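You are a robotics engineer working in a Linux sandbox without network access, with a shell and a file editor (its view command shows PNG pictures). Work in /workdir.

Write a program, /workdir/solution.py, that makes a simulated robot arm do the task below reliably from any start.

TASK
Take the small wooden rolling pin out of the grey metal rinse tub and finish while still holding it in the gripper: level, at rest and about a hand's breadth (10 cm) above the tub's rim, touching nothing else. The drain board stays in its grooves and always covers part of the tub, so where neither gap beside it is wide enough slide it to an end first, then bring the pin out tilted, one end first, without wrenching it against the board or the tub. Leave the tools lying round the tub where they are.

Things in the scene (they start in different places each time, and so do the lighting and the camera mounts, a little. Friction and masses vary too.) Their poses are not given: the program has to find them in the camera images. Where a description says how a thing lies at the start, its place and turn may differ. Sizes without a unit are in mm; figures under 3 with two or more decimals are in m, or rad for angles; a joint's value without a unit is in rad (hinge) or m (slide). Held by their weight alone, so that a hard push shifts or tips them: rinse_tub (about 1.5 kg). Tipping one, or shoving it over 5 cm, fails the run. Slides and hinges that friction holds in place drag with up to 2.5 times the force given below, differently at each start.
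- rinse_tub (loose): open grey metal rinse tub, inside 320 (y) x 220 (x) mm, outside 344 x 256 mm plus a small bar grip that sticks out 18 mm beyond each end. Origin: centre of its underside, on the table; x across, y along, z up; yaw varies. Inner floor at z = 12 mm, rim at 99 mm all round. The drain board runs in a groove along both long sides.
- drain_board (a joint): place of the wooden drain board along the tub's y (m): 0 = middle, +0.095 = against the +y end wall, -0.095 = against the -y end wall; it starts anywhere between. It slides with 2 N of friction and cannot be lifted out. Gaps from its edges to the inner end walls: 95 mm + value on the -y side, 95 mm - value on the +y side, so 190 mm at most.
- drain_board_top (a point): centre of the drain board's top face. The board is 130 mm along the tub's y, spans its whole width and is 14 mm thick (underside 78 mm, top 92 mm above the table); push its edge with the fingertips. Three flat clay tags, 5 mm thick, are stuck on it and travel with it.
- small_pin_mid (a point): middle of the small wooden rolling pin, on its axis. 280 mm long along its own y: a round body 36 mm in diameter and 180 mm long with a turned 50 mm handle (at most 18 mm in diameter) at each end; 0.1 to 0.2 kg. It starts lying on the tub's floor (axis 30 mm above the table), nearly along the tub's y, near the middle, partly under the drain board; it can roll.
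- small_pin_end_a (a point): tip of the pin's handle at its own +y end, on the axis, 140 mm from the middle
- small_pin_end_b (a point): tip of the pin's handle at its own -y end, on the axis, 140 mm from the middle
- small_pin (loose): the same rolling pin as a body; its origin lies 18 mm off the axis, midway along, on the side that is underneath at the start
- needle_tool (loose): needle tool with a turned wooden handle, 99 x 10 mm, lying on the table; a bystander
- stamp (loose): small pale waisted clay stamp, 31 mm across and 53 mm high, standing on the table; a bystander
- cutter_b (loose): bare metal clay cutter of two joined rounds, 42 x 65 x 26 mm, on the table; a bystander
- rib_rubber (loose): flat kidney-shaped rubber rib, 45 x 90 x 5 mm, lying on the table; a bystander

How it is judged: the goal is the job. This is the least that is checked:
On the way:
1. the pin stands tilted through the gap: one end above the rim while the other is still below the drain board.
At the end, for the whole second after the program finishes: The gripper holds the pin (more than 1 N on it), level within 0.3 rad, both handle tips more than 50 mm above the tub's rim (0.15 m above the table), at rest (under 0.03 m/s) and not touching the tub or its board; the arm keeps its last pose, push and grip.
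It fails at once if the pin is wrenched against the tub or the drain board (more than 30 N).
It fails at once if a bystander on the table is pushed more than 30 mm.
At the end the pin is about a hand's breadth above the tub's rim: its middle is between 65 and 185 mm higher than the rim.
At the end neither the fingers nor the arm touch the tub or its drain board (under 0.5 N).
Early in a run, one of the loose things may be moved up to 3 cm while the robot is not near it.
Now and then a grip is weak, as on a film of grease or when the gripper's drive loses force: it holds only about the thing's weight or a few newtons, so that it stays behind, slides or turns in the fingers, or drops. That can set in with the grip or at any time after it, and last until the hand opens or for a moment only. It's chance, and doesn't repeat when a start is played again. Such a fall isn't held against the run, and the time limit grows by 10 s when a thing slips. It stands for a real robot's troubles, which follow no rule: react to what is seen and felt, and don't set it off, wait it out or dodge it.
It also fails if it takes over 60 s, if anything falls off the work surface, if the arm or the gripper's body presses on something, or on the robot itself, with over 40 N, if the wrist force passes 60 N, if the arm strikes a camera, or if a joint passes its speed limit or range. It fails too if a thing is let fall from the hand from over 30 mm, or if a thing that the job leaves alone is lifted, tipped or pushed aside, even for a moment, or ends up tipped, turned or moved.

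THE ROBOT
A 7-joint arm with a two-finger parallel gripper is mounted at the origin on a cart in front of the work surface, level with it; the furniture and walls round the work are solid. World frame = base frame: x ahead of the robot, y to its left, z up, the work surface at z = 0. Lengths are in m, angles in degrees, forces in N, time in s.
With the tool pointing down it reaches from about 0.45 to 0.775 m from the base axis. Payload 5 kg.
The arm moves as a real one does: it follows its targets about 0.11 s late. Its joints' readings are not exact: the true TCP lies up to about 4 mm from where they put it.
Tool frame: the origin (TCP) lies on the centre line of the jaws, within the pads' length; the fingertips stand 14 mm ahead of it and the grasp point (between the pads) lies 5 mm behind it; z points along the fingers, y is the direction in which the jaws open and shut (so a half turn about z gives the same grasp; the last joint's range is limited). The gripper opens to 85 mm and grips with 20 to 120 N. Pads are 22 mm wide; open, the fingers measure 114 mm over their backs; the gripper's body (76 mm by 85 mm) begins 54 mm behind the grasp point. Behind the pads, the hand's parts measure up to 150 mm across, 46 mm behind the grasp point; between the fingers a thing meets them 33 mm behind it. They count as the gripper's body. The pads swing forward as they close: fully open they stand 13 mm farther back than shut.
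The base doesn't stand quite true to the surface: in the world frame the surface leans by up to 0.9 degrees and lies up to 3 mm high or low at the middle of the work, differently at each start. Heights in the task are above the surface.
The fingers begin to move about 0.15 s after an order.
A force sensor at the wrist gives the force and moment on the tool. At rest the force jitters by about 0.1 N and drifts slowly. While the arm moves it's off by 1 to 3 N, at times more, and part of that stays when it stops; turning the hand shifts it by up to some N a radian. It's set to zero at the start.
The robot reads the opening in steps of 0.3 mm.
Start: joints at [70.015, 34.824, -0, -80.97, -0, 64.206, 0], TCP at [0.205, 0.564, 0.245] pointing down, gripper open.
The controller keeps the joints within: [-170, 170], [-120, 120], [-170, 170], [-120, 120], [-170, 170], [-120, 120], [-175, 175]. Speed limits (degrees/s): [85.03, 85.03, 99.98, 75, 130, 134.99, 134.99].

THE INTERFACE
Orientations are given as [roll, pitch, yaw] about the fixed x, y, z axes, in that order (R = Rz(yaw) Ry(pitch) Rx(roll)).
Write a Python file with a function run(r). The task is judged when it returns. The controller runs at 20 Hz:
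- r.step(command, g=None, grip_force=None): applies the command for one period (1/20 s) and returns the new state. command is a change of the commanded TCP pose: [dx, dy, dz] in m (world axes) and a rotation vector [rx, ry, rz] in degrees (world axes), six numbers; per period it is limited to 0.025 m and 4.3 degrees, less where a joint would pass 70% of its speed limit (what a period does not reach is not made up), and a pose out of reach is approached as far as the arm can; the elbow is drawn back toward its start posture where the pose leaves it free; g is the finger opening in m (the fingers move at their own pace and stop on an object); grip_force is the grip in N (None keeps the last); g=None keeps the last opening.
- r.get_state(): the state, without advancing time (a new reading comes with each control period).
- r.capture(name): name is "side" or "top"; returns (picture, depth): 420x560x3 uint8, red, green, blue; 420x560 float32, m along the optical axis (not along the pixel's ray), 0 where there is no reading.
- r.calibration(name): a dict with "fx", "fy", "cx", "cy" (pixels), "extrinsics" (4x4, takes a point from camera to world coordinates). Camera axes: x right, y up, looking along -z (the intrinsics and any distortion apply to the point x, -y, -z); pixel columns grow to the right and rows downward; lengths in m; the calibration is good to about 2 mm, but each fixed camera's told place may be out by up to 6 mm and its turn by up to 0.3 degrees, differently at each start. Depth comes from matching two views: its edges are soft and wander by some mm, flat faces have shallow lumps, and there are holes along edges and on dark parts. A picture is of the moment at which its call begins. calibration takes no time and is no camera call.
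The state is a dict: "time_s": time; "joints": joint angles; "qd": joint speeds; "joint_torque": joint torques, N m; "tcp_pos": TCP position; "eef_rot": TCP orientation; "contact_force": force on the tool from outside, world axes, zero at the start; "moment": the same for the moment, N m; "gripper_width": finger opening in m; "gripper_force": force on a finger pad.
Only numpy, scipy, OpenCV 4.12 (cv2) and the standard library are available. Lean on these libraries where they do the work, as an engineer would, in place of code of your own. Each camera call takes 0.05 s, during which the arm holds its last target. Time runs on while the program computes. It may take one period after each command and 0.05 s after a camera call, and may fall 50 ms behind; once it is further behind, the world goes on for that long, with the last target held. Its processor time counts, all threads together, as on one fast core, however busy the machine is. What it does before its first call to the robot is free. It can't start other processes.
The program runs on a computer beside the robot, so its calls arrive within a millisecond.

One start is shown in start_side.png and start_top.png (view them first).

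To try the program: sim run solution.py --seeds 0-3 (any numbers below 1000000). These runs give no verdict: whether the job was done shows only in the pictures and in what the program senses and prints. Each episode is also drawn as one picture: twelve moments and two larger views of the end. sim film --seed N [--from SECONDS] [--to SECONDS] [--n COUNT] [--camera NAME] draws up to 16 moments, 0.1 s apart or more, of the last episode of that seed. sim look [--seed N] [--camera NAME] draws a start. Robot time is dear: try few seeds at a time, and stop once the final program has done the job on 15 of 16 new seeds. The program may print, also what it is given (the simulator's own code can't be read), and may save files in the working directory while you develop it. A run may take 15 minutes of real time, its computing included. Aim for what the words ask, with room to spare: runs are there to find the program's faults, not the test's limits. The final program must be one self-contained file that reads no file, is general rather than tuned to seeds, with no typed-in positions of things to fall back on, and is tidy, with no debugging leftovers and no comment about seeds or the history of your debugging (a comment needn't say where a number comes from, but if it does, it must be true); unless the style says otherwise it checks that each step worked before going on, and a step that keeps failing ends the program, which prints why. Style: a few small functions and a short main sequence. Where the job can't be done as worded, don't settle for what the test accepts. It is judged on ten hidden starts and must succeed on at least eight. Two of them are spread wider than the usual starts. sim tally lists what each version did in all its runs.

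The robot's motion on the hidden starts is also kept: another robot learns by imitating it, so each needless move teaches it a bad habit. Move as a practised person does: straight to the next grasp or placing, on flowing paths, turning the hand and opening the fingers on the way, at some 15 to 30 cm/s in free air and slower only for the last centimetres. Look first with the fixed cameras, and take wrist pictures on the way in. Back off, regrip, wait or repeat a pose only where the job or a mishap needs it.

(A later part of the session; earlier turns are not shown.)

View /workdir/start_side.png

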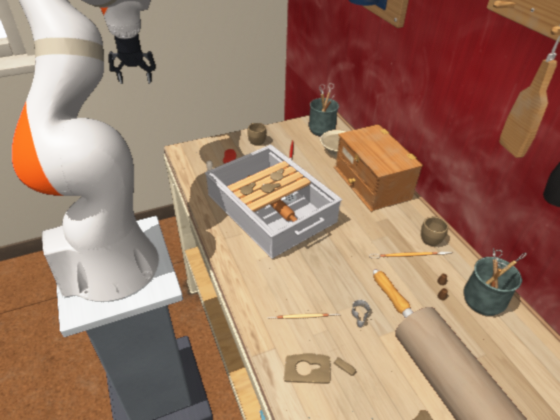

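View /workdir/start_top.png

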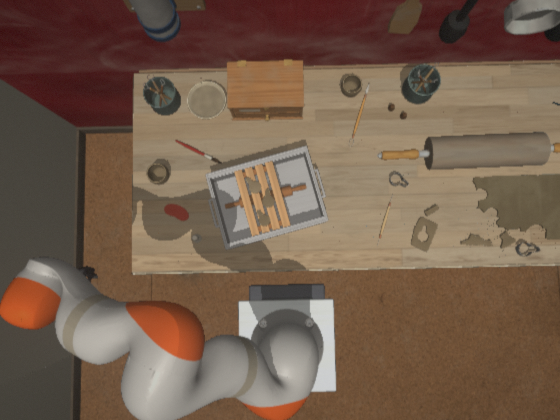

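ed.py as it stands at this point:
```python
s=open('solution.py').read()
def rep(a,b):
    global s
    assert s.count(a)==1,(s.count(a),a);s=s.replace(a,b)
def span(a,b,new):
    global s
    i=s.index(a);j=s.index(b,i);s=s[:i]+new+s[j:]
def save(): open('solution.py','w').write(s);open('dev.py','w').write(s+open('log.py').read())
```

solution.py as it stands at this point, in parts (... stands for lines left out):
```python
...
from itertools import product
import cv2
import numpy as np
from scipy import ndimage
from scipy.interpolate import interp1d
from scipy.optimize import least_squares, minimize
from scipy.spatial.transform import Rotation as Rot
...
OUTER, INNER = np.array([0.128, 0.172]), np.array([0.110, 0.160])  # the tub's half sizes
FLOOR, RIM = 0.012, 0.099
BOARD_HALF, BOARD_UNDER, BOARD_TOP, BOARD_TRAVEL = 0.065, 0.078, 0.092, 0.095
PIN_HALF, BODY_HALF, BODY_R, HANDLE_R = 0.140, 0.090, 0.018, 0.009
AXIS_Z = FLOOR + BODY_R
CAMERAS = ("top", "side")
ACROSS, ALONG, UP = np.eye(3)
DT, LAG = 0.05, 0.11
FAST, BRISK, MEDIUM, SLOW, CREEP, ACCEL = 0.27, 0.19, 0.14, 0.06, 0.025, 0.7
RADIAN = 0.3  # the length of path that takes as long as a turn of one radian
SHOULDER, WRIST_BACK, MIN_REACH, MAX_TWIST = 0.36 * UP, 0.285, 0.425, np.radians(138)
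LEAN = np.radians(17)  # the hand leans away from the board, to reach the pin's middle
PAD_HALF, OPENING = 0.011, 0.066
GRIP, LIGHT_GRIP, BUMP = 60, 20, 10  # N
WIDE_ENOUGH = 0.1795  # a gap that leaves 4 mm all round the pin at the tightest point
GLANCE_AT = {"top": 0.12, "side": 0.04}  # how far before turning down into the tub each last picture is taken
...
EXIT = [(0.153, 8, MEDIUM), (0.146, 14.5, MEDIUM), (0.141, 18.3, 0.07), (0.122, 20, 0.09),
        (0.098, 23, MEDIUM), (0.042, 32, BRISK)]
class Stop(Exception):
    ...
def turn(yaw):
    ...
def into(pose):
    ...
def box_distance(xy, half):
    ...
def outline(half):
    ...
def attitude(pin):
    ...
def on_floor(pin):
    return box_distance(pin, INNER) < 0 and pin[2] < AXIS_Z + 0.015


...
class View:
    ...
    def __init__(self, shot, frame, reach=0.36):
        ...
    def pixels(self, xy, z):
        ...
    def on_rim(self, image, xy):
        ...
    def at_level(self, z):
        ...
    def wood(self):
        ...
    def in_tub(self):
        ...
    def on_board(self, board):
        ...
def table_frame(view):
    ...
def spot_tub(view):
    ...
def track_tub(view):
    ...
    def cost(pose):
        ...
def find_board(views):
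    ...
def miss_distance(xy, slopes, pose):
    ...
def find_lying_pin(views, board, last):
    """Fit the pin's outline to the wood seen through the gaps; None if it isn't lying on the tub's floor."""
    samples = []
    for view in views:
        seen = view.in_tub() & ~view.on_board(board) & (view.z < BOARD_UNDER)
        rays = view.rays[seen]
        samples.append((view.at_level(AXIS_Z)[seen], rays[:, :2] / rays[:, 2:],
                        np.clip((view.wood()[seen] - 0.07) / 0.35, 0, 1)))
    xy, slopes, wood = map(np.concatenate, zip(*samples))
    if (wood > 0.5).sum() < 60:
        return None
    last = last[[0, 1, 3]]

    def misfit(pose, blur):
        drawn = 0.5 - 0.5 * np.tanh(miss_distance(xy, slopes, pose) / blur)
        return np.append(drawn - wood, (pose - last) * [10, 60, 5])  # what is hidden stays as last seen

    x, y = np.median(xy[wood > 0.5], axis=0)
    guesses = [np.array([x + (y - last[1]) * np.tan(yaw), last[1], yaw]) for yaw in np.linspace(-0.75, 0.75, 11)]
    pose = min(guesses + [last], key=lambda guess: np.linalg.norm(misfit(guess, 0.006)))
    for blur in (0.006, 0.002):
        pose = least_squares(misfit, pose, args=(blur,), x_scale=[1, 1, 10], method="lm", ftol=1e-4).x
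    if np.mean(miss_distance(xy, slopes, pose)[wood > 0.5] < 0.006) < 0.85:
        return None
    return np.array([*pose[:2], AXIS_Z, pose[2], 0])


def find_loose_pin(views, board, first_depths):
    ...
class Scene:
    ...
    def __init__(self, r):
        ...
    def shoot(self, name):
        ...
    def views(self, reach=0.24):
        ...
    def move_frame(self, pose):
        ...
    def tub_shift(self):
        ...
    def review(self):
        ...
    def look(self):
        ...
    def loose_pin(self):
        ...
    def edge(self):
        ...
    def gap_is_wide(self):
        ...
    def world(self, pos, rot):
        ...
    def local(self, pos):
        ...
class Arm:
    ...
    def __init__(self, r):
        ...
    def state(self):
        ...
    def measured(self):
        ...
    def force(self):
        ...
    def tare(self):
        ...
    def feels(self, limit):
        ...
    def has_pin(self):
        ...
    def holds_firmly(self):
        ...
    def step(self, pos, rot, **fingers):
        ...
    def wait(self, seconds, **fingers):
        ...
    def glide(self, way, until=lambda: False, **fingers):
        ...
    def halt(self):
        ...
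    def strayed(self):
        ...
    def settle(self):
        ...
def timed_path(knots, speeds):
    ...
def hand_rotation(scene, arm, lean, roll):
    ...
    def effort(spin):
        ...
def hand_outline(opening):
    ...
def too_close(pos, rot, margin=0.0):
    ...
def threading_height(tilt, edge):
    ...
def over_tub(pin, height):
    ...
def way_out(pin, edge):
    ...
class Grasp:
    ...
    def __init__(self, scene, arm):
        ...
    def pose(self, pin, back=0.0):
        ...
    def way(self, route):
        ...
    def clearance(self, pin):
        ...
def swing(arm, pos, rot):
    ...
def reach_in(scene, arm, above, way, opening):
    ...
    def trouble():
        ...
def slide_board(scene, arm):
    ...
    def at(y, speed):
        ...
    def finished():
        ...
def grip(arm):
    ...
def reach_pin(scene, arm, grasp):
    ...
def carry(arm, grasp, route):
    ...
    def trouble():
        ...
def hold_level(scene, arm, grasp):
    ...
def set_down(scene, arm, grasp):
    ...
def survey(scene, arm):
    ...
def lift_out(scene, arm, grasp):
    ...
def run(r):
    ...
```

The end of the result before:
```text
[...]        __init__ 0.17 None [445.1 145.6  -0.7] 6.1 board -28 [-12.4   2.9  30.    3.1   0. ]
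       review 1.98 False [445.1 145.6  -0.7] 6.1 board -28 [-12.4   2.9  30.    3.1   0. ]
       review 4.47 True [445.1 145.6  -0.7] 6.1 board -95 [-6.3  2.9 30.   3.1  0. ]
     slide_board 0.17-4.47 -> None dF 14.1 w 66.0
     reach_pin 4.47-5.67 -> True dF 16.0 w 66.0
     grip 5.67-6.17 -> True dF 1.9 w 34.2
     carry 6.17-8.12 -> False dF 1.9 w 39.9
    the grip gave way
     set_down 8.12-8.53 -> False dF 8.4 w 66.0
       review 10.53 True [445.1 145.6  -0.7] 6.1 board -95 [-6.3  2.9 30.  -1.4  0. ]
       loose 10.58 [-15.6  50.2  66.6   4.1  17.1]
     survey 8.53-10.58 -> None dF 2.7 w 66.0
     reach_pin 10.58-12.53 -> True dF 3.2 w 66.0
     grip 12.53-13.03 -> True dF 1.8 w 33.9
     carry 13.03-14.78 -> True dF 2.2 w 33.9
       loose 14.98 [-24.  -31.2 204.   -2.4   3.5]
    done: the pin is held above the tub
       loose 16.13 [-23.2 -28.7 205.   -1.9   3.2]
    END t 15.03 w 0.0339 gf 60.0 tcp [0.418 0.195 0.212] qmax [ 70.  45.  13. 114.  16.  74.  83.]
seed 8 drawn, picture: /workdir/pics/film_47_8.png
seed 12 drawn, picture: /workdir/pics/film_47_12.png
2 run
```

```bash
cd /workdir; python3 - <<'E'
from ed import *
rep("    last = last[[0, 1, 3]]\n","    last = np.array([*last[:2], np.arctan(np.tan(last[3]))])\n")
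rep("AXIS_Z + 0.015","AXIS_Z + BODY_R")
save()
E
cat > mv.py <<'E'

_i=Scene.__init__
def _init(s,r):
    class Q:
        capture=staticmethod(r.capture)
        def calibration(_,n):
            c=dict(r.calibration(n));E=c['extrinsics'].copy();E[:2,3]+=[.02,-.022];c['extrinsics']=E;return c
    _i(s,Q());s.r=r;s.shoved=.011
Scene.__init__=_init
E
cat dev.py mv.py > devf.py; sim run devf.py --seeds 14,7 | grep -v ' printed'; wc -l solution.py; awk 'length>120{print FILENAME": "FNR}' solution.py; sed -n '1,45p;/^class Scene/,$p' solution.py
```

```text
seed 14: ran (12.73 s, 0.08 s of it while the program computed)
  peaks (forces smoothed over 0.04 s; joint_speed as a share of its limit): {'wrist_N': 20.4, 'joint_speed': 0.66}
    log 87330
       __init__ 0.18 None [486.7  36.8  -2.9] -147.7 board -26 [-6.2 -6.2 30.  -0.2  0. ]
       review 3.03 True [467.1  58.5  -3. ] -147.6 board -26 [-6.2 -6.2 30.  -0.2  0. ]
     slide_board 0.18-3.03 -> None dF 2.1 w 66.0
       review 5.03 True [467.1  58.5  -3. ] -147.6 board -95 [-6.2 -6.2 30.  -0.2  0. ]
     slide_board 3.03-5.03 -> None dF 21.1 w 66.0
     reach_pin 5.03-6.68 -> True dF 21.9 w 66.0
     grip 6.68-7.18 -> True dF 2.0 w 34.2
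     carry 7.18-10.08 -> True dF 2.3 w 34.2
       loose 10.28 [ -8.3  43.9 210.9   0.1   0.6]
    done: the pin is held above the tub
       loose 11.43 [ -8.8  44.3 209.9   0.8   0.3]
    END t 10.33 w 0.0342 gf 59.8 tcp [0.503 0.012 0.21 ] qmax [ 70.  48.  16. 114.  22.  65. 133.]
seed 7: ran (12.47 s, 0.07 s of it while the program computed)
  peaks (forces smoothed over 0.04 s; joint_speed as a share of its limit): {'wrist_N': 12.5, 'joint_speed': 0.51}
    log 35287
       __init__ 0.17 None [559.9  41.2   1.4] -20.8 board -37 [ 16.7 -12.6  30.    2.2   0. ]
       review 2.67 True [539.5  63.1   1.4] -20.8 board -37 [ 16.7 -12.6  30.    2.2   0. ]
     slide_board 0.17-2.67 -> None dF 3.1 w 66.0
       review 4.77 True [539.5  63.1   1.4] -20.8 board -95 [ 16.7 -12.6  30.    2.2   0. ]
     slide_board 2.67-4.77 -> None dF 13.7 w 66.0
     reach_pin 4.77-6.42 -> True dF 13.7 w 66.0
     grip 6.42-6.92 -> True dF 1.4 w 34.2
     carry 6.92-9.82 -> True dF 2.7 w 34.2
       loose 10.02 [  9.1   4.9 208.   -0.7   3.3]
    done: the pin is held above the tub
       loose 11.17 [  9.1  15.7 210.5  -0.3   3. ]
    END t 10.07 w 0.0342 gf 59.8 tcp [0.571 0.117 0.215] qmax [ 70.  53.  12. 106.  20.  72.  90.]
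seed 7 drawn, picture: /workdir/pics/film_49_7.png
seed 14 drawn, picture: /workdir/pics/film_49_14.png
2 run
718 solution.py
solution.py: 446
"""Take the rolling pin out of the rinse tub: slide the drain board aside, then thread the pin out tilted.

Lengths are in m and angles in rad. Planning is done in the tub's frame: x across, y along it toward
the wider gap, z up from the table. A pin pose is (x, y, z of its middle, yaw, tilt).
"""
from itertools import product

import cv2
import numpy as np
from scipy import ndimage
from scipy.interpolate import interp1d
from scipy.optimize import least_squares, minimize
from scipy.spatial.transform import Rotation as Rot

cv2.setNumThreads(1)

OUTER, INNER = np.array([0.128, 0.172]), np.array([0.110, 0.160])  # the tub's half sizes
FLOOR, RIM = 0.012, 0.099
BOARD_HALF, BOARD_UNDER, BOARD_TOP, BOARD_TRAVEL = 0.065, 0.078, 0.092, 0.095
PIN_HALF, BODY_HALF, BODY_R, HANDLE_R = 0.140, 0.090, 0.018, 0.009
AXIS_Z = FLOOR + BODY_R
CAMERAS = ("top", "side")
ACROSS, ALONG, UP = np.eye(3)

DT, LAG = 0.05, 0.11
FAST, BRISK, MEDIUM, SLOW, CREEP, ACCEL = 0.27, 0.19, 0.14, 0.06, 0.025, 0.7
RADIAN = 0.3  # the length of path that takes as long as a turn of one radian
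SHOULDER, WRIST_BACK, MIN_REACH, MAX_TWIST = 0.36 * UP, 0.285, 0.425, np.radians(138)
LEAN = np.radians(17)  # the hand leans away from the board, to reach the pin's middle
PAD_HALF, OPENING = 0.011, 0.066
GRIP, LIGHT_GRIP, BUMP = 60, 20, 10  # N
WIDE_ENOUGH = 0.1795  # a gap that leaves 4 mm all round the pin at the tightest point
GLANCE_AT = {"top": 0.12, "side": 0.04}  # how far before turning down into the tub each last picture is taken
# The way out: distance of the pin's middle from the end wall, tilt in degrees, speed on the way there.
EXIT = [(0.153, 8, MEDIUM), (0.146, 14.5, MEDIUM), (0.141, 18.3, 0.07), (0.122, 20, 0.09),
        (0.098, 23, MEDIUM), (0.042, 32, BRISK)]


class Stop(Exception):
    """The job cannot go on."""


# ------------------------------------------------------------------ geometry

def turn(yaw):
class Scene:
    """Tub, board and pin as last seen. Each camera has its own frame on the tub, which cancels its mount's error."""

    def __init__(self, r):
        self.r, self.shots, self.shoved = r, {}, 0.0
        shots = [self.shoot(name) for name in CAMERAS]
        self.first_depths = [shot[1] for shot in shots]
        tables = [table_frame(View(shot, np.eye(4), 1.0)) for shot in shots]
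        rough = into(spot_tub(View(shots[0], tables[0], 1.0)))
        self.frames = [into(track_tub(View(shot, rough @ table))) @ rough @ table for shot, table in zip(shots, tables)]
        self.board = find_board(self.views()[:1])
        self.move_frame([0, 0, np.pi * (self.board > 0)])
        self.board = -abs(self.board)
        self.pin = find_lying_pin(self.views()[:1], self.board, np.zeros(5))
        if self.pin is None:
            raise Stop("the pin is not to be seen in the tub")

    def shoot(self, name):
        self.shots[name] = (*self.r.capture(name), self.r.calibration(name))
        return self.shots[name]

    def views(self, reach=0.24):
        return [View(self.shots[name], frame, reach) for name, frame in zip(CAMERAS, self.frames)]

    def move_frame(self, pose):
        self.frames = [into(pose) @ frame for frame in self.frames]
        poses = np.linalg.inv(self.frames)
        self.rot = Rot.from_matrix(poses[:, :3, :3]).mean()
        self.origin = poses[:, :3, 3].mean(axis=0) * [1, 1, 0.5]  # z = 0 is as good a guess as the cameras'

    def tub_shift(self):
        """How the tub has moved, seen from the side, where the arm hides least of it."""
        return track_tub(View(self.shots["side"], self.frames[1], 0.3))

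    def review(self):
        """Bring the scene up to date with the last pictures; True if something has moved."""
        shift = self.tub_shift()
        moved = (np.abs(shift) > [0.0035, 0.0035, 0.02]).any()
        if moved:
            self.move_frame(shift)
        views = self.views()
        board = find_board(views)
        if abs(board - self.board) > 0.004:
            self.board, moved = board, moved or abs(board - self.board) > 0.007
        pin = find_lying_pin(views, self.board, self.pin)
        if pin is not None:
            changed = np.abs(pin - self.pin) > [0.004, 0.01, 0, 0.06, 0]
            self.pin, moved = np.where(changed, pin, self.pin), moved or changed.any()
        return moved

    def look(self):
        for name in CAMERAS:
            self.shoot(name)
        return self.review()

    def loose_pin(self):
        return find_loose_pin(self.views(0.45), self.board, self.first_depths)

    @property
    def edge(self):
        return self.board + BOARD_HALF

    def gap_is_wide(self):
        return INNER[1] - self.edge > WIDE_ENOUGH

    def world(self, pos, rot):
        return self.origin + self.rot.apply(pos), self.rot * rot

    def local(self, pos):
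        return self.rot.inv().apply(pos - self.origin)


# -------------------------------------------------------------------- motion

class Arm:
    """The robot's readings and its commanded pose."""

    def __init__(self, r):
        self.r, self.force_zero = r, np.zeros(3)
        self.pos, self.rot = self.measured()
        self.trail = [self.pos] * 8  # the last commanded positions

    @property
    def state(self):
        return self.r.get_state()

    def measured(self):
        return np.array(self.state["tcp_pos"]), Rot.from_euler("xyz", self.state["eef_rot"], degrees=True)

    @property
    def force(self):
        return self.state["contact_force"] - self.force_zero

    def tare(self):
        """Cancel the force sensor's drift, unless the hand is touching something."""
        if not self.feels(3.5):
            self.force_zero = self.force_zero + self.force

    def feels(self, limit):
        return np.linalg.norm(self.force) > limit

    def has_pin(self):
        return abs(self.state["gripper_width"] - 2 * BODY_R) < 0.006

    def holds_firmly(self):
        return self.has_pin() and self.state["gripper_force"] > 0.7 * GRIP

    def step(self, pos, rot, **fingers):
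        self.r.step([*(pos - self.pos), *(rot * self.rot.inv()).as_rotvec(degrees=True)], **fingers)
        self.pos, self.rot, self.trail = pos, rot, self.trail[1:] + [pos]

    def wait(self, seconds, **fingers):
        for _ in range(round(seconds / DT)):
            self.step(self.pos, self.rot, **fingers)

    def glide(self, way, until=lambda: False, **fingers):
        """Flow along waypoints (position, rotation, speed on the way there); False if until() cut it short."""
        pos, rot = self.pos, self.rot
        knots = np.array([np.zeros(6)] + [[*(p - pos), *(RADIAN * (q * rot.inv()).as_rotvec())] for p, q, _ in way])
        for k in timed_path(knots, [w[2] for w in way]):
            self.step(pos + k[:3], Rot.from_rotvec(k[3:] / RADIAN) * rot, **fingers)
            if until():
                return False
        return True

    def halt(self):
        """Take back the part of the command that the arm has not yet followed."""
        self.step(*self.measured())

    def strayed(self):
        """Whether the hand is off the commanded path, as it is when the controller has cut commands short."""
        path = np.linspace(self.trail[:-1], self.trail[1:], 8)
        return np.linalg.norm(path - self.state["tcp_pos"], axis=2).min() > 0.005

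    def settle(self):
        """Come to rest and count commands from where the hand really is."""
        self.wait(3 * LAG)
        self.pos, self.rot = self.measured()
        self.trail = [self.pos] * 8


def timed_path(knots, speeds):
    """One point per period along a polyline with rounded corners, within the legs' speeds and ACCEL."""
    legs = np.diff(knots, axis=0)
    cuts = legs * np.minimum(0.5, 0.04 / (np.linalg.norm(legs, axis=1, keepdims=True) + 1e-9))
    t = np.linspace(0, 1, 16, endpoint=False)[:, None]
    pieces, limits, start = [], [], knots[0]
    for i, corner in enumerate(knots[1:-1]):
        enter, leave = corner - cuts[i], corner + cuts[i + 1]
        pieces += [start + t * (enter - start), (1 - t) ** 2 * enter + 2 * t * (1 - t) * corner + t ** 2 * leave]
        limits += [speeds[i]] * 24 + [speeds[i + 1]] * 8
        start = leave
    path = np.vstack(pieces + [start + t * (knots[-1] - start), knots[-1]])
    marks = np.append(0, np.cumsum(np.linalg.norm(np.diff(path, axis=0), axis=1) + 1e-9))
    s = np.linspace(0, marks[-1], 300)
    limit = np.interp(s, marks, limits + [speeds[-1]] * 17)
    limit[[0, -1]] = 0
    speed = np.sqrt((limit ** 2 + 2 * ACCEL * np.abs(s - s[:, None])).min(axis=1))
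    times = np.append(0, np.cumsum(2 * np.diff(s) / (speed[1:] + speed[:-1])))
    ticks = np.linspace(0, times[-1], int(times[-1] / DT) + 2)[1:]
    return interp1d(marks, path, axis=0)(np.interp(ticks, times, s))


# ------------------------------------------------------------------ planning

def hand_rotation(scene, arm, lean, roll):
    """The hand with its jaws across y, leaning toward +y and rolled about y, the way round that suits the wrist."""
    now, tub_yaw = arm.rot.as_euler("xyz")[2], scene.rot.as_euler("xyz")[2]
    bearing = np.arctan2(scene.origin[1], scene.origin[0])
    still_to_turn = np.array([0, over_tub(scene.pin, 0)[3] - scene.pin[3]])

    def effort(spin):
        change = (tub_yaw + scene.pin[3] - spin - now + np.pi) % (2 * np.pi) - np.pi
        return abs(change) + 10 * max(0, np.abs(now + change + still_to_turn - bearing).max() - MAX_TWIST)

    return Rot.from_euler("YXZ", [roll, np.pi - lean, min((np.pi / 2, -np.pi / 2), key=effort)])


def hand_outline(opening):
    """Points on the outside of the fingers, knuckles and body, in the tool frame."""
    tip, back = (PAD_HALF, opening / 2 + 0.009, 0.006), (0.014, opening / 2 + 0.015, -0.012)
    points = np.vstack([tip, np.linspace(back, (0.02, 0.075, -0.051), 6), (0.038, 0.03, -0.059)])
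    return np.vstack([points * [x, y, 1] for x, y in product((1, -1), repeat=2)])


def too_close(pos, rot, margin=0.0):
    """How much nearer to the shoulder a pose would bring the wrist than the elbow can fold."""
    return max(0, MIN_REACH + margin - np.linalg.norm(pos - WRIST_BACK * rot.apply(UP) - SHOULDER))


def threading_height(tilt, edge):
    """Height of the tilted pin's middle that leaves equal room to the floor and to the board (edge: from the middle)."""
    along = np.linspace(-PIN_HALF, PIN_HALF, 281)
    radius, c, s = np.where(np.abs(along) <= BODY_HALF, BODY_R, HANDLE_R), np.cos(tilt), np.sin(tilt)
    covered = (along * c - radius * s < edge + 0.002) | (along == -PIN_HALF)
    return (FLOOR - (along * s - radius * c).min() + BOARD_UNDER - (along * s + radius * c)[covered].max()) / 2


def over_tub(pin, height):
    """The pin level and lengthwise over the board and the end wall, which would catch it."""
    return np.array([np.clip(pin[0], -0.03, 0.03), 0.05, RIM + height, np.pi * round(pin[3] / np.pi), 0])


def way_out(pin, edge):
    """Pin poses and speeds from where it rests to a hand's breadth over the rim."""
    route = [(pin, SLOW)]
    low_end = pin[:3] - PIN_HALF * attitude(pin).apply(ALONG)
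    if box_distance(pin, INNER) < 0 and low_end[2] < BOARD_UNDER and low_end[1] < edge + 0.01:
        x, yaw = np.clip(pin[0], -0.03, 0.03), np.clip(pin[3], -0.2, 0.2)
        for distance, degrees, speed in EXIT:
            y, tilt = INNER[1] - distance * np.cos(yaw) - HANDLE_R * abs(np.sin(yaw)), np.radians(degrees)
            z = threading_height(tilt, (edge - y) / np.cos(yaw))
            if on_floor(pin) or (y > pin[1] and z > pin[2] + 0.005):
                route.append((np.array([x - (y - pin[1]) * np.tan(yaw), y, z, yaw, tilt]), speed))
    last = route[-1][0]
    rise = max(RIM + 0.065 - last[2], 0.03)
    return route + [(last * [1, 1, 1, 1, 0.85] + [0, 0, rise, 0, 0], FAST), (over_tub(last, 0.11), FAST)]


class Grasp:
    """How the hand is to hold the pin, and the pin's route out of the tub.

    The plainest grasp is at the pin's middle. Where board, walls or reach forbid it, the hand moves along the pin,
    rolls about it, or stays inboard and opens wider, so that the closing jaws roll the pin in.
    """

    def __init__(self, scene, arm):
        self.scene, pin = scene, scene.pin
        lean = LEAN if on_floor(pin) else np.clip(pin[4], 0, LEAN)
        hands = {roll: hand_rotation(scene, arm, lean, roll) for roll in np.radians(np.arange(-24, 25, 4))}
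        choices = sorted(product(np.arange(0, 0.071, 0.005), hands, (0, 0.008, 0.016)),
                         key=lambda c: c[0] + 0.25 * abs(c[1]) + 2 * c[2])
        for margin, (along, roll, inboard) in product((0.008, 0.002), choices):
            raised = min(0.004 + 0.025 * abs(np.sin(roll)), 0.008)  # keeps the fingertips off the floor
            self.hold = np.array([raised * np.sin(roll), along, raised * np.cos(roll)])
            self.hand, self.opening = hands[roll], min(OPENING + 2 * inboard, 0.085)
            start = pin.copy()
            start[:2] -= inboard * np.sign(pin[0] - along * np.sin(pin[3])) * turn(pin[3])[:, 0]
            if self.clearance(start) > margin:
                self.route = way_out(start, scene.edge)
                if not any(too_close(*self.pose(p), margin - 0.008) for p, _ in self.route):
                    return
        raise Stop("the hand cannot get at the pin where it lies")

    def pose(self, pin, back=0.0):
        """The hand's world pose with the pin at this pose, drawn back along the fingers."""
        lie = attitude(pin)
        return self.scene.world(pin[:3] + lie.apply(self.hold - back * self.hand.apply(UP)), lie * self.hand)

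    def way(self, route):
        return [(*self.pose(pin), speed) for pin, speed in route]

    def clearance(self, pin):
        """The least room between the open hand and the tub's walls or the board."""
        points = pin[:3] + attitude(pin).apply(self.hold + self.hand.apply(hand_outline(self.opening)))
        points = points[points[:, 2] < RIM + 0.008]
        if box_distance(pin, OUTER) > 0:
            return box_distance(points, OUTER).min(initial=1)
        return np.minimum(-box_distance(points, INNER), points[:, 1] - self.scene.edge - 0.003).min(initial=1)


# --------------------------------------------------------------------- steps

def swing(arm, pos, rot):
    """Waypoints to a pose in free air: straight, but bowed away from the base as far as the elbow needs."""
    spin = (rot * arm.rot.inv()).as_rotvec()
    shares = np.linspace(0, 1, 2 + int(np.linalg.norm(pos - arm.pos) / 0.1))[1:]
    poses = [(arm.pos + t * (pos - arm.pos), Rot.from_rotvec(t * spin) * arm.rot) for t in shares]
    outward = (arm.pos + pos) * [1, 1, 0]
    bow = 1.6 * max(too_close(*pose, margin=0.015) for pose in poses) * outward / np.linalg.norm(outward)
    return [(p + np.sin(np.pi * t) * bow, q, FAST) for t, (p, q) in zip(shares, poses)]


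def reach_in(scene, arm, above, way, opening):
    """Go by the pose above (if any) down a way, with a last glance; False if things have moved or are in the way."""
    due = list(CAMERAS) if above and on_floor(scene.pin) and np.linalg.norm(arm.pos - above[0]) > 0.25 else []

    def trouble():
        if due and np.linalg.norm(arm.pos - above[0]) < GLANCE_AT[due[0]]:
            scene.shoot(due.pop(0))
            return not due and scene.review()
        return arm.feels(BUMP) or arm.strayed()

    if arm.glide((swing(arm, *above) if above else []) + way, trouble, g=opening):
        return True
    if arm.feels(BUMP):
        arm.halt()
        if np.linalg.norm(arm.pos - way[-1][0]) < 0.005:
            return True
        print("the hand met something on its way in")
        survey(scene, arm)
    elif arm.strayed():
        arm.settle()
    return False


def slide_board(scene, arm):
    """Push the board's edge with the fingertips until it is felt to meet the end wall.

    The tub slides almost as easily as the board, so the fingers bear down as they push: they sink a little
    along the edge, and also lean over it if the tub has been seen to come along.
    """
    x, lean = np.clip(scene.pin[0], -0.02, 0.02), -LEAN * (scene.shoved > 0.01)
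    touch, end = scene.edge + PAD_HALF, BOARD_HALF - BOARD_TRAVEL + PAD_HALF
    start, stop = touch + 0.018, end - 0.012
    rot = min((hand_rotation(scene, arm, lean, roll) for roll in np.radians([0, 5, -5, 10, -10])),
              key=lambda q: max(too_close(*scene.world([x, y, BOARD_TOP], q)) for y in (start, stop)))

    def at(y, speed):
        return *scene.world([x, y, BOARD_UNDER + np.interp(y, [stop, start], [-0.002, 0.009])], rot), speed

    above = scene.world([x, start + 0.004, RIM + 0.06], rot) if scene.local(arm.pos)[2] > RIM else None
    if not reach_in(scene, arm, above, [at(start, MEDIUM)], OPENING):
        return
    free, origin, drags = np.array(arm.state["moment"]), scene.origin, []
    glances = [touch - 0.015] if touch - end > 0.03 else []

    def finished():
        y, drag = scene.local(arm.measured()[0])[1], abs((arm.state["moment"] - free) @ scene.rot.apply(ACROSS))
        if glances and y < glances[0]:
            glances.pop()
            scene.shoot("side")
            return scene.tub_shift()[1] < -0.006
        if drag > 0.2:  # N m: the wrist's moment is steadier than its force
            drags.append(drag)
        return y < end + 0.01 and len(drags) > 2 and drag > min(np.median(drags) + 0.25, 1.5)

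    arm.glide([at(end + 0.003, MEDIUM), at(stop, CREEP)], finished)
    arm.halt()
    scene.look()
    scene.shoved += np.linalg.norm(scene.origin - origin)
    if scene.shoved > 0.035 and not scene.gap_is_wide():
        raise Stop("the tub slides instead of the board")


def grip(arm):
    """Close on the pin, easing upward so that the pads' swing doesn't press it down; True if the grip is firm."""
    closed = 0
    arm.wait(3 * DT, g=0, grip_force=GRIP)
    arm.tare()
    for _ in range(20):
        width, press = arm.state["gripper_width"], arm.force[2] - 4
        closed += width < 2 * BODY_R + 0.001
        if closed >= 3 and press < 0:
            break
        ease = 0.0005 * (width < 0.056 and not closed) + np.clip(press * 1e-4, 0, 0.0006)
        arm.step(arm.pos + ease * UP, arm.rot)
    return arm.holds_firmly()


def reach_pin(scene, arm, grasp):
    """Bring the open fingers round the pin, straight from the board's edge if they are already in the tub."""
    pin = grasp.route[0][0]
    way = [(*grasp.pose(pin, 0.02), MEDIUM), (*grasp.pose(pin), SLOW)]
    if scene.local(arm.pos)[2] < RIM:
        return reach_in(scene, arm, None, [(*grasp.pose(pin, 0.04), BRISK)] + way, grasp.opening)
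    return reach_in(scene, arm, grasp.pose(pin, max(RIM + 0.065 - pin[2], 0.06)), way, grasp.opening)


def carry(arm, grasp, route):
    """Take the pin along a route; False as soon as the grip weakens or the pin catches."""
    dragged = 0.0

    def trouble():
        nonlocal dragged
        stride = np.linalg.norm((arm.trail[-3] - arm.trail[-4])[:2])
        dragged = dragged + stride if np.linalg.norm(arm.force[:2]) > 4 else 0.0  # enough to slide the tub
        return dragged > 0.015 or arm.feels(BUMP) or not arm.holds_firmly()

    if arm.glide(grasp.way(route), trouble):
        return True
    if arm.holds_firmly():
        print("the pin caught on something")
        arm.halt()
        arm.wait(2 * LAG)
    return False


def hold_level(scene, arm, grasp):
    """Check by eye that the pin is level in the hand, and turn the hand to make up for a turn in the fingers."""
    goal = grasp.route[-1][0]
    for _ in range(2):
        arm.wait(LAG)
        for name in CAMERAS:
            scene.shoot(name)
        pin = scene.loose_pin()
        arm.wait(DT)
        if not arm.holds_firmly():
            return False
        if pin is None or np.linalg.norm(np.cross(scene.local(arm.pos) - pin[:3], attitude(pin).apply(ALONG))) > 0.03:
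            print("the pin is firmly gripped, but the cameras cannot confirm that it is level")
            return True
        if abs(pin[4]) < 0.17:
            return True
        print("the pin has turned in the fingers")
        goal = goal - [0, 0, 0, 0, pin[4] * np.sign(np.cos(pin[3] - goal[3]))]
        if abs(goal[4]) > 0.7 or not carry(arm, grasp, [(goal, MEDIUM)]):
            return False
    return False


def set_down(scene, arm, grasp):
    """Lay a badly held pin back, or across the tub if it is already out; True if it rests between the open fingers."""
    pins = [pin for pin, _ in grasp.route]
    rest, *passed = [pin for pin in pins if grasp.pose(pin)[0][2] < arm.pos[2] - 0.002] or pins[:1]
    if len(passed) >= len(pins) - 2:
        rest, passed = over_tub(pins[-1], BOARD_TOP + BODY_R - RIM), [over_tub(pins[-1], 0.06)]
    hover = np.array([0, 0, 0.006, 0, 0])  # the arm is too stiff to touch down gently
    route = [(pin, MEDIUM) for pin in passed[::-1] + [rest + 2 * hover]] + [(rest + hover, CREEP)]
    placed = arm.has_pin()
    if placed and arm.pos[2] > grasp.pose(rest + hover)[0][2]:
        placed = arm.glide(grasp.way(route), lambda: arm.feels(BUMP) or not arm.has_pin(), g=0, grip_force=LIGHT_GRIP)
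        if not placed:
            arm.halt()
    arm.wait(0.3, g=OPENING)
    grasp.route = way_out(rest, scene.edge)
    return placed and arm.glide(grasp.way([(rest, SLOW)]), lambda: arm.feels(BUMP))


def survey(scene, arm):
    """After a mishap, take the hand out of the top camera's way and find everything anew."""
    rot = scene.rot * Rot.from_euler("XZ", [-LEAN, over_tub(scene.pin, 0)[3]]) * hand_rotation(scene, arm, 0, 0)
    aside = scene.origin + scene.rot.apply([0, 0.2, RIM + 0.15])
    aside[:2] *= max(1, 0.52 / np.linalg.norm(aside[:2]))
    rise = max(RIM + 0.1 - scene.local(arm.pos)[2], 0.03)
    arm.glide([(arm.pos - rise * arm.rot.apply(UP), arm.rot, MEDIUM), (aside, rot, FAST)], g=OPENING)
    arm.settle()
    scene.look()
    pin = scene.loose_pin()
    if pin is None or on_floor(pin):
        pin = find_lying_pin(scene.views(), scene.board, scene.pin if pin is None else pin)
    if pin is None:
        raise Stop("the pin is nowhere to be seen")
    scene.pin = pin


def lift_out(scene, arm, grasp):
    """Grip the pin and bring it out, gripping anew where it can be set down; True once it is held level."""
    for _ in range(3):
        if grip(arm) and carry(arm, grasp, grasp.route[1:]) and hold_level(scene, arm, grasp):
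            return True
        weak = not arm.holds_firmly()
        if weak:
            print("the grip gave way")
        if not (set_down(scene, arm, grasp) and weak):
            break
    survey(scene, arm)
    return False


def run(r):
    try:
        scene, arm = Scene(r), Arm(r)
        for _ in range(8):
            if on_floor(scene.pin) and not scene.gap_is_wide():
                slide_board(scene, arm)
                continue
            grasp = Grasp(scene, arm)
            if reach_pin(scene, arm, grasp) and lift_out(scene, arm, grasp):
                print("done: the pin is held above the tub")
                return
        raise Stop("the board or the pin would not come after repeated tries")
    except Stop as reason:
        print("stopped:", reason)
```

```bash
cd /workdir; python3 - <<'E'
from ed import *
rep('''"""Height of the tilted pin's middle that leaves equal room to the floor and to the board (edge: from the middle)."""''','''"""Height of the tilted pin's middle with equal room to floor and board; edge is measured from the middle."""''')
save()
from solution import *
import time
rng=np.random.default_rng(0);bad=[];T=[];n=0
class A: rot=Rot.from_euler('xyz',[180,0,70],degrees=True)
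while n<400:
    s=Scene.__new__(Scene);s.origin=np.array([rng.uniform(.43,.6),rng.uniform(-.12,.16),0]);yaw=rng.uniform(-48,48)+180*rng.integers(2)
    s.rot=Rot.from_euler('z',yaw,degrees=True);s.board=rng.choice([-.095,-.085]);s.pin=np.array([rng.uniform(-.06,.06),rng.uniform(-.018,.018),.03,rng.uniform(-.55,.55),0])
    if abs(s.pin[0])+.14*abs(np.sin(s.pin[3]))>.09 or s.origin[0]-abs(s.rot.as_matrix()[0,:2])@OUTER<.265:continue
    n+=1;t=time.time()
    try:Grasp(s,A)
    except Stop:bad.append((s.origin.round(2),round(yaw),s.pin.round(3)))
    T.append(time.time()-t)
print(len(bad),np.percentile(T,[50,90,100]));[print(b) for b in bad[:12]]
E
```

```text
1 [0.00199306 0.01269038 0.09087563]
(array([ 0.44, -0.11,  0.  ]), 8, array([ 0.057, -0.014,  0.03 , -0.053,  0.   ]))
```

```bash
cd /workdir; sim run solution.py --seeds 1000-1007 | tee f1.txt | grep -v -e ' printed' -e drawn
```

```text
seed 1000: ran (11.63 s, 0.08 s of it while the program computed)
  peaks (forces smoothed over 0.04 s; joint_speed as a share of its limit): {'wrist_N': 15.74, 'joint_speed': 0.54}
    done: the pin is held above the tub
seed 1001: ran (11.04 s, 0.09 s of it while the program computed)
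  peaks (forces smoothed over 0.04 s; joint_speed as a share of its limit): {'wrist_N': 12.45, 'joint_speed': 0.62}
    done: the pin is held above the tub
seed 1002: ran (11.03 s, 0.08 s of it while the program computed)
  peaks (forces smoothed over 0.04 s; joint_speed as a share of its limit): {'wrist_N': 9.9, 'joint_speed': 0.64}
    done: the pin is held above the tub
seed 1003: ran (11.18 s, 0.08 s of it while the program computed)
  peaks (forces smoothed over 0.04 s; joint_speed as a share of its limit): {'wrist_N': 12.62, 'joint_speed': 0.48}
    done: the pin is held above the tub
seed 1004: ran (11.92 s, 0.07 s of it while the program computed)
  peaks (forces smoothed over 0.04 s; joint_speed as a share of its limit): {'wrist_N': 13.07, 'joint_speed': 0.52}
    done: the pin is held above the tub
seed 1005: ran (10.78 s, 0.08 s of it while the program computed)
  peaks (forces smoothed over 0.04 s; joint_speed as a share of its limit): {'wrist_N': 16.41, 'joint_speed': 0.43}
    done: the pin is held above the tub
seed 1006: ran (11.01 s, 0.06 s of it while the program computed)
  peaks (forces smoothed over 0.04 s; joint_speed as a share of its limit): {'wrist_N': 21.05, 'joint_speed': 0.7}
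    done: the pin is held above the tub
seed 1007: ran (12.88 s, 0.08 s of it while the program computed)
  peaks (forces smoothed over 0.04 s; joint_speed as a share of its limit): {'wrist_N': 17.19, 'joint_speed': 0.65}
    the grip gave way
    done: the pin is held above the tub
8 run
```

```bash
cd /workdir; sim run solution.py --seeds 1008-1015 | tee f2.txt | grep -v -e ' printed' -e drawn; python3 - <<'E'
import cv2,numpy as np,re
fs=sorted(re.findall(r'/workdir/\S+png',open('f1.txt').read()+open('f2.txt').read()),key=lambda f:f[-8:]);ims=[]
for f in fs:
    a=cv2.imread(f);b=np.hstack([cv2.resize(a[35:165,95:205],(220,260)),a[745:1005,790:1010]]);cv2.putText(b,f[-8:-4],(2,14),0,.5,(255,255,255));ims.append(b)
cv2.imwrite('v0.png',np.vstack([np.hstack(ims[i:i+4]) for i in range(0,16,4)]))
E
sim tally | tail -8
```

View /workdir/v0.png

```text
seed 1008: ran (8.88 s, 0.08 s of it while the program computed)
  peaks (forces smoothed over 0.04 s; joint_speed as a share of its limit): {'wrist_N': 5.74, 'joint_speed': 0.48}
    done: the pin is held above the tub
seed 1009: ran (11.04 s, 0.09 s of it while the program computed)
  peaks (forces smoothed over 0.04 s; joint_speed as a share of its limit): {'wrist_N': 20.35, 'joint_speed': 0.62}
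    done: the pin is held above the tub
seed 1010: ran (10.97 s, 0.07 s of it while the program computed)
  peaks (forces smoothed over 0.04 s; joint_speed as a share of its limit): {'wrist_N': 13.34, 'joint_speed': 0.56}
    done: the pin is held above the tub
seed 1011: ran (11.08 s, 0.08 s of it while the program computed)
  peaks (forces smoothed over 0.04 s; joint_speed as a share of its limit): {'wrist_N': 8.83, 'joint_speed': 0.44}
    done: the pin is held above the tub
seed 1012: ran (10.66 s, 0.06 s of it while the program computed)
  peaks (forces smoothed over 0.04 s; joint_speed as a share of its limit): {'wrist_N': 10.51, 'joint_speed': 0.49}
    done: the pin is held above the tub
seed 1013: ran (11.18 s, 0.08 s of it while the program computed)
  peaks (forces smoothed over 0.04 s; joint_speed as a share of its limit): {'wrist_N': 18.79, 'joint_speed': 0.62}
    done: the pin is held above the tub
seed 1014: ran (11.88 s, 0.08 s of it while the program computed)
  peaks (forces smoothed over 0.04 s; joint_speed as a share of its limit): {'wrist_N': 12.32, 'joint_speed': 0.49}
    done: the pin is held above the tub
seed 1015: ran (9.22 s, 0.07 s of it while the program computed)
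  peaks (forces smoothed over 0.04 s; joint_speed as a share of its limit): {'wrist_N': 5.57, 'joint_speed': 0.31}
    done: the pin is held above the tub
8 run
version 9, devf.py: 1 runs, on seeds 2; peak wrist force 53 N, highest fall 0 mm, largest shift of a thing to be left alone 0 mm
version 10, devf.py: 1 runs, on seeds 3; peak wrist force 35 N, highest fall 0 mm, largest shift of a thing to be left alone 0 mm
version 11, devf.py: 1 runs, on seeds 2; peak wrist force 19 N, highest fall 1 mm, largest shift of a thing to be left alone 0 mm
version 12, devf.py: 1 runs, on seeds 0; peak wrist force 6 N, highest fall 2 mm, largest shift of a thing to be left alone 0 mm
version 13, devf.py: 2 runs, on seeds 4,7; peak wrist force 13 N, highest fall 7 mm, largest shift of a thing to be left alone 0 mm
version 14, devf.py: 2 runs, on seeds 8,12; peak wrist force 15 N, highest fall 10 mm, largest shift of a thing to be left alone 0 mm
version 15, devf.py: 2 runs, on seeds 7,14; peak wrist force 20 N, highest fall 0 mm, largest shift of a thing to be left alone 0 mm
version 16, solution.py as it stands: 16 runs, on seeds 1000-1015; peak wrist force 21 N, highest fall 1 mm, largest shift of a thing to be left alone 0 mm
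```

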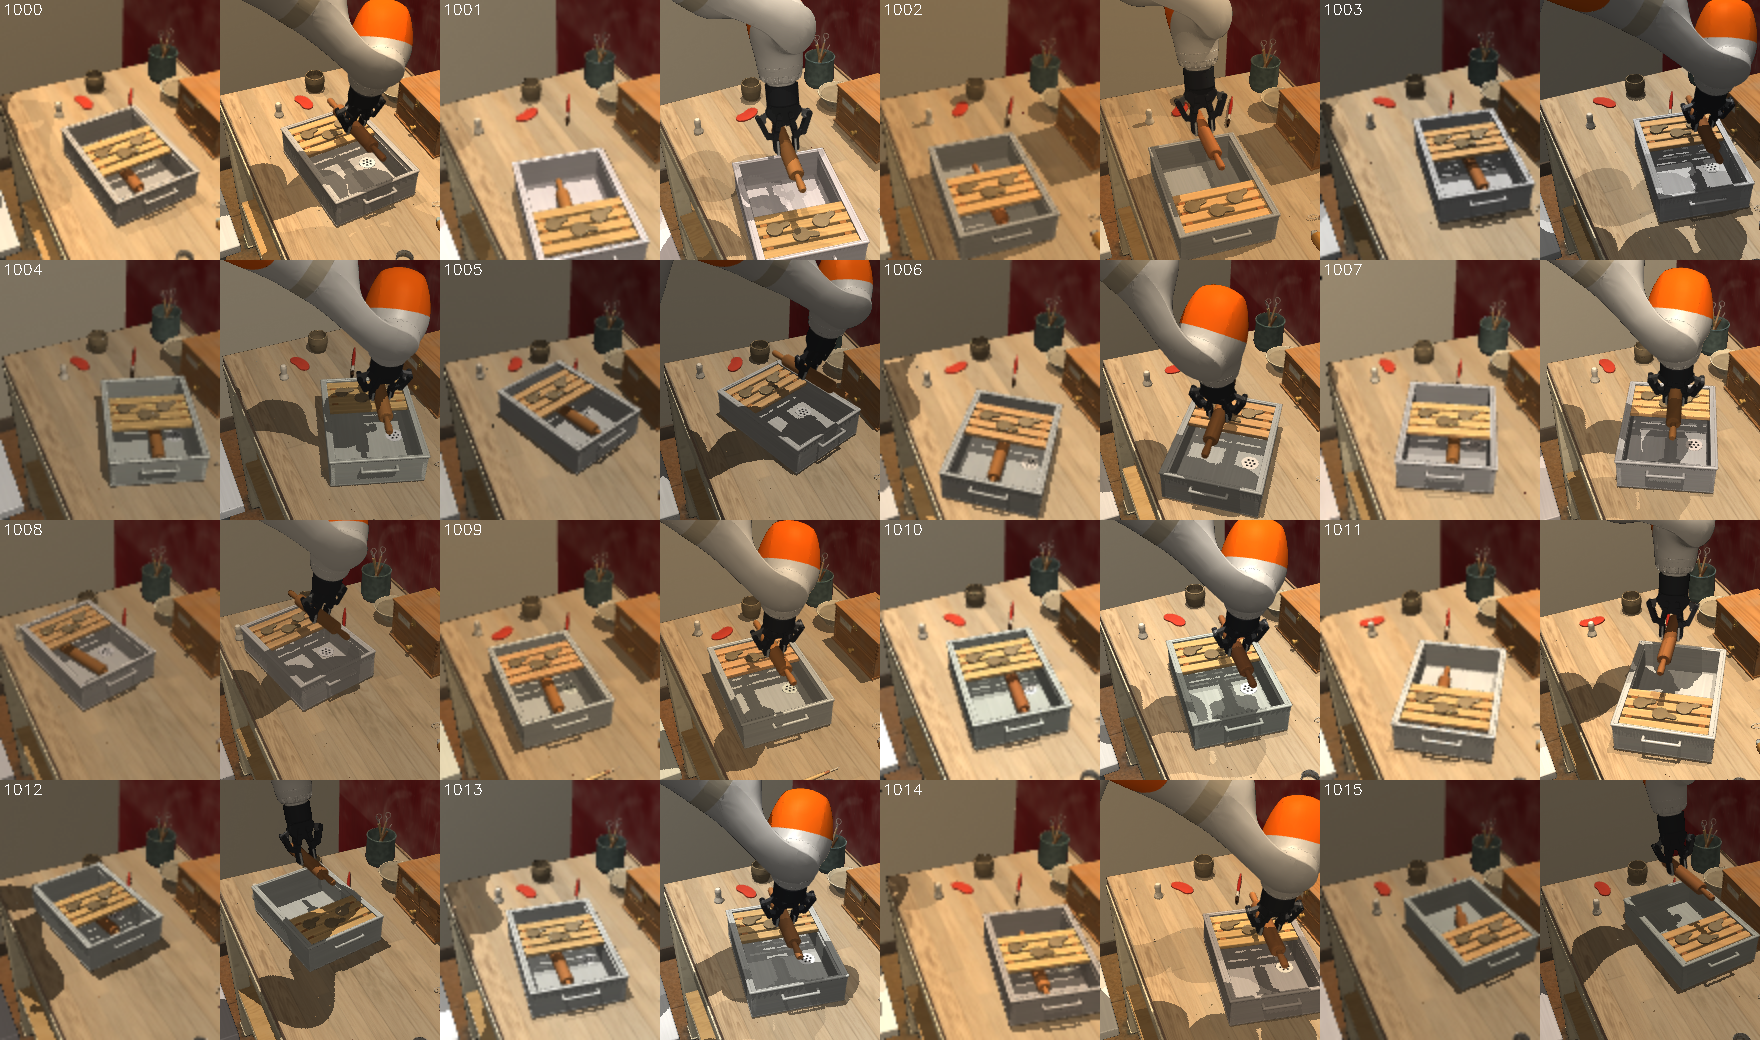

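```bash
cd /workdir; sim tally; mkdir -p scratch; mv $(ls *.py | grep -v solution.py) *.txt v?.png data scratch/; grep -n -i -e seed -e 'open(' -e pickle solution.py; ls
```

```text
versions 1-4: 20 runs
version 5, dev.py: 10 runs, on seeds 6-15; peak wrist force 22 N, highest fall 0 mm, largest shift of a thing to be left alone 0 mm
version 6, dev.py: 6 runs, on seeds 11,25,42,47,53,65; peak wrist force 16 N, highest fall 27 mm, largest shift of a thing to be left alone 0 mm
version 7, dev.py: 2 runs, on seeds 47,65; peak wrist force 7 N, highest fall 0 mm, largest shift of a thing to be left alone 0 mm
version 8, devf.py: 1 runs, on seeds 1; peak wrist force 19 N, highest fall 0 mm, largest shift of a thing to be left alone 0 mm
version 9, devf.py: 1 runs, on seeds 2; peak wrist force 53 N, highest fall 0 mm, largest shift of a thing to be left alone 0 mm
version 10, devf.py: 1 runs, on seeds 3; peak wrist force 35 N, highest fall 0 mm, largest shift of a thing to be left alone 0 mm
version 11, devf.py: 1 runs, on seeds 2; peak wrist force 19 N, highest fall 1 mm, largest shift of a thing to be left alone 0 mm
version 12, devf.py: 1 runs, on seeds 0; peak wrist force 6 N, highest fall 2 mm, largest shift of a thing to be left alone 0 mm
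version 13, devf.py: 2 runs, on seeds 4,7; peak wrist force 13 N, highest fall 7 mm, largest shift of a thing to be left alone 0 mm
version 14, devf.py: 2 runs, on seeds 8,12; peak wrist force 15 N, highest fall 10 mm, largest shift of a thing to be left alone 0 mm
version 15, devf.py: 2 runs, on seeds 7,14; peak wrist force 20 N, highest fall 0 mm, largest shift of a thing to be left alone 0 mm
version 16, solution.py as it stands: 16 runs, on seeds 1000-1015; peak wrist force 21 N, highest fall 1 mm, largest shift of a thing to be left alone 0 mm
pics
scratch
solution.py
start_side.png
start_top.png
```

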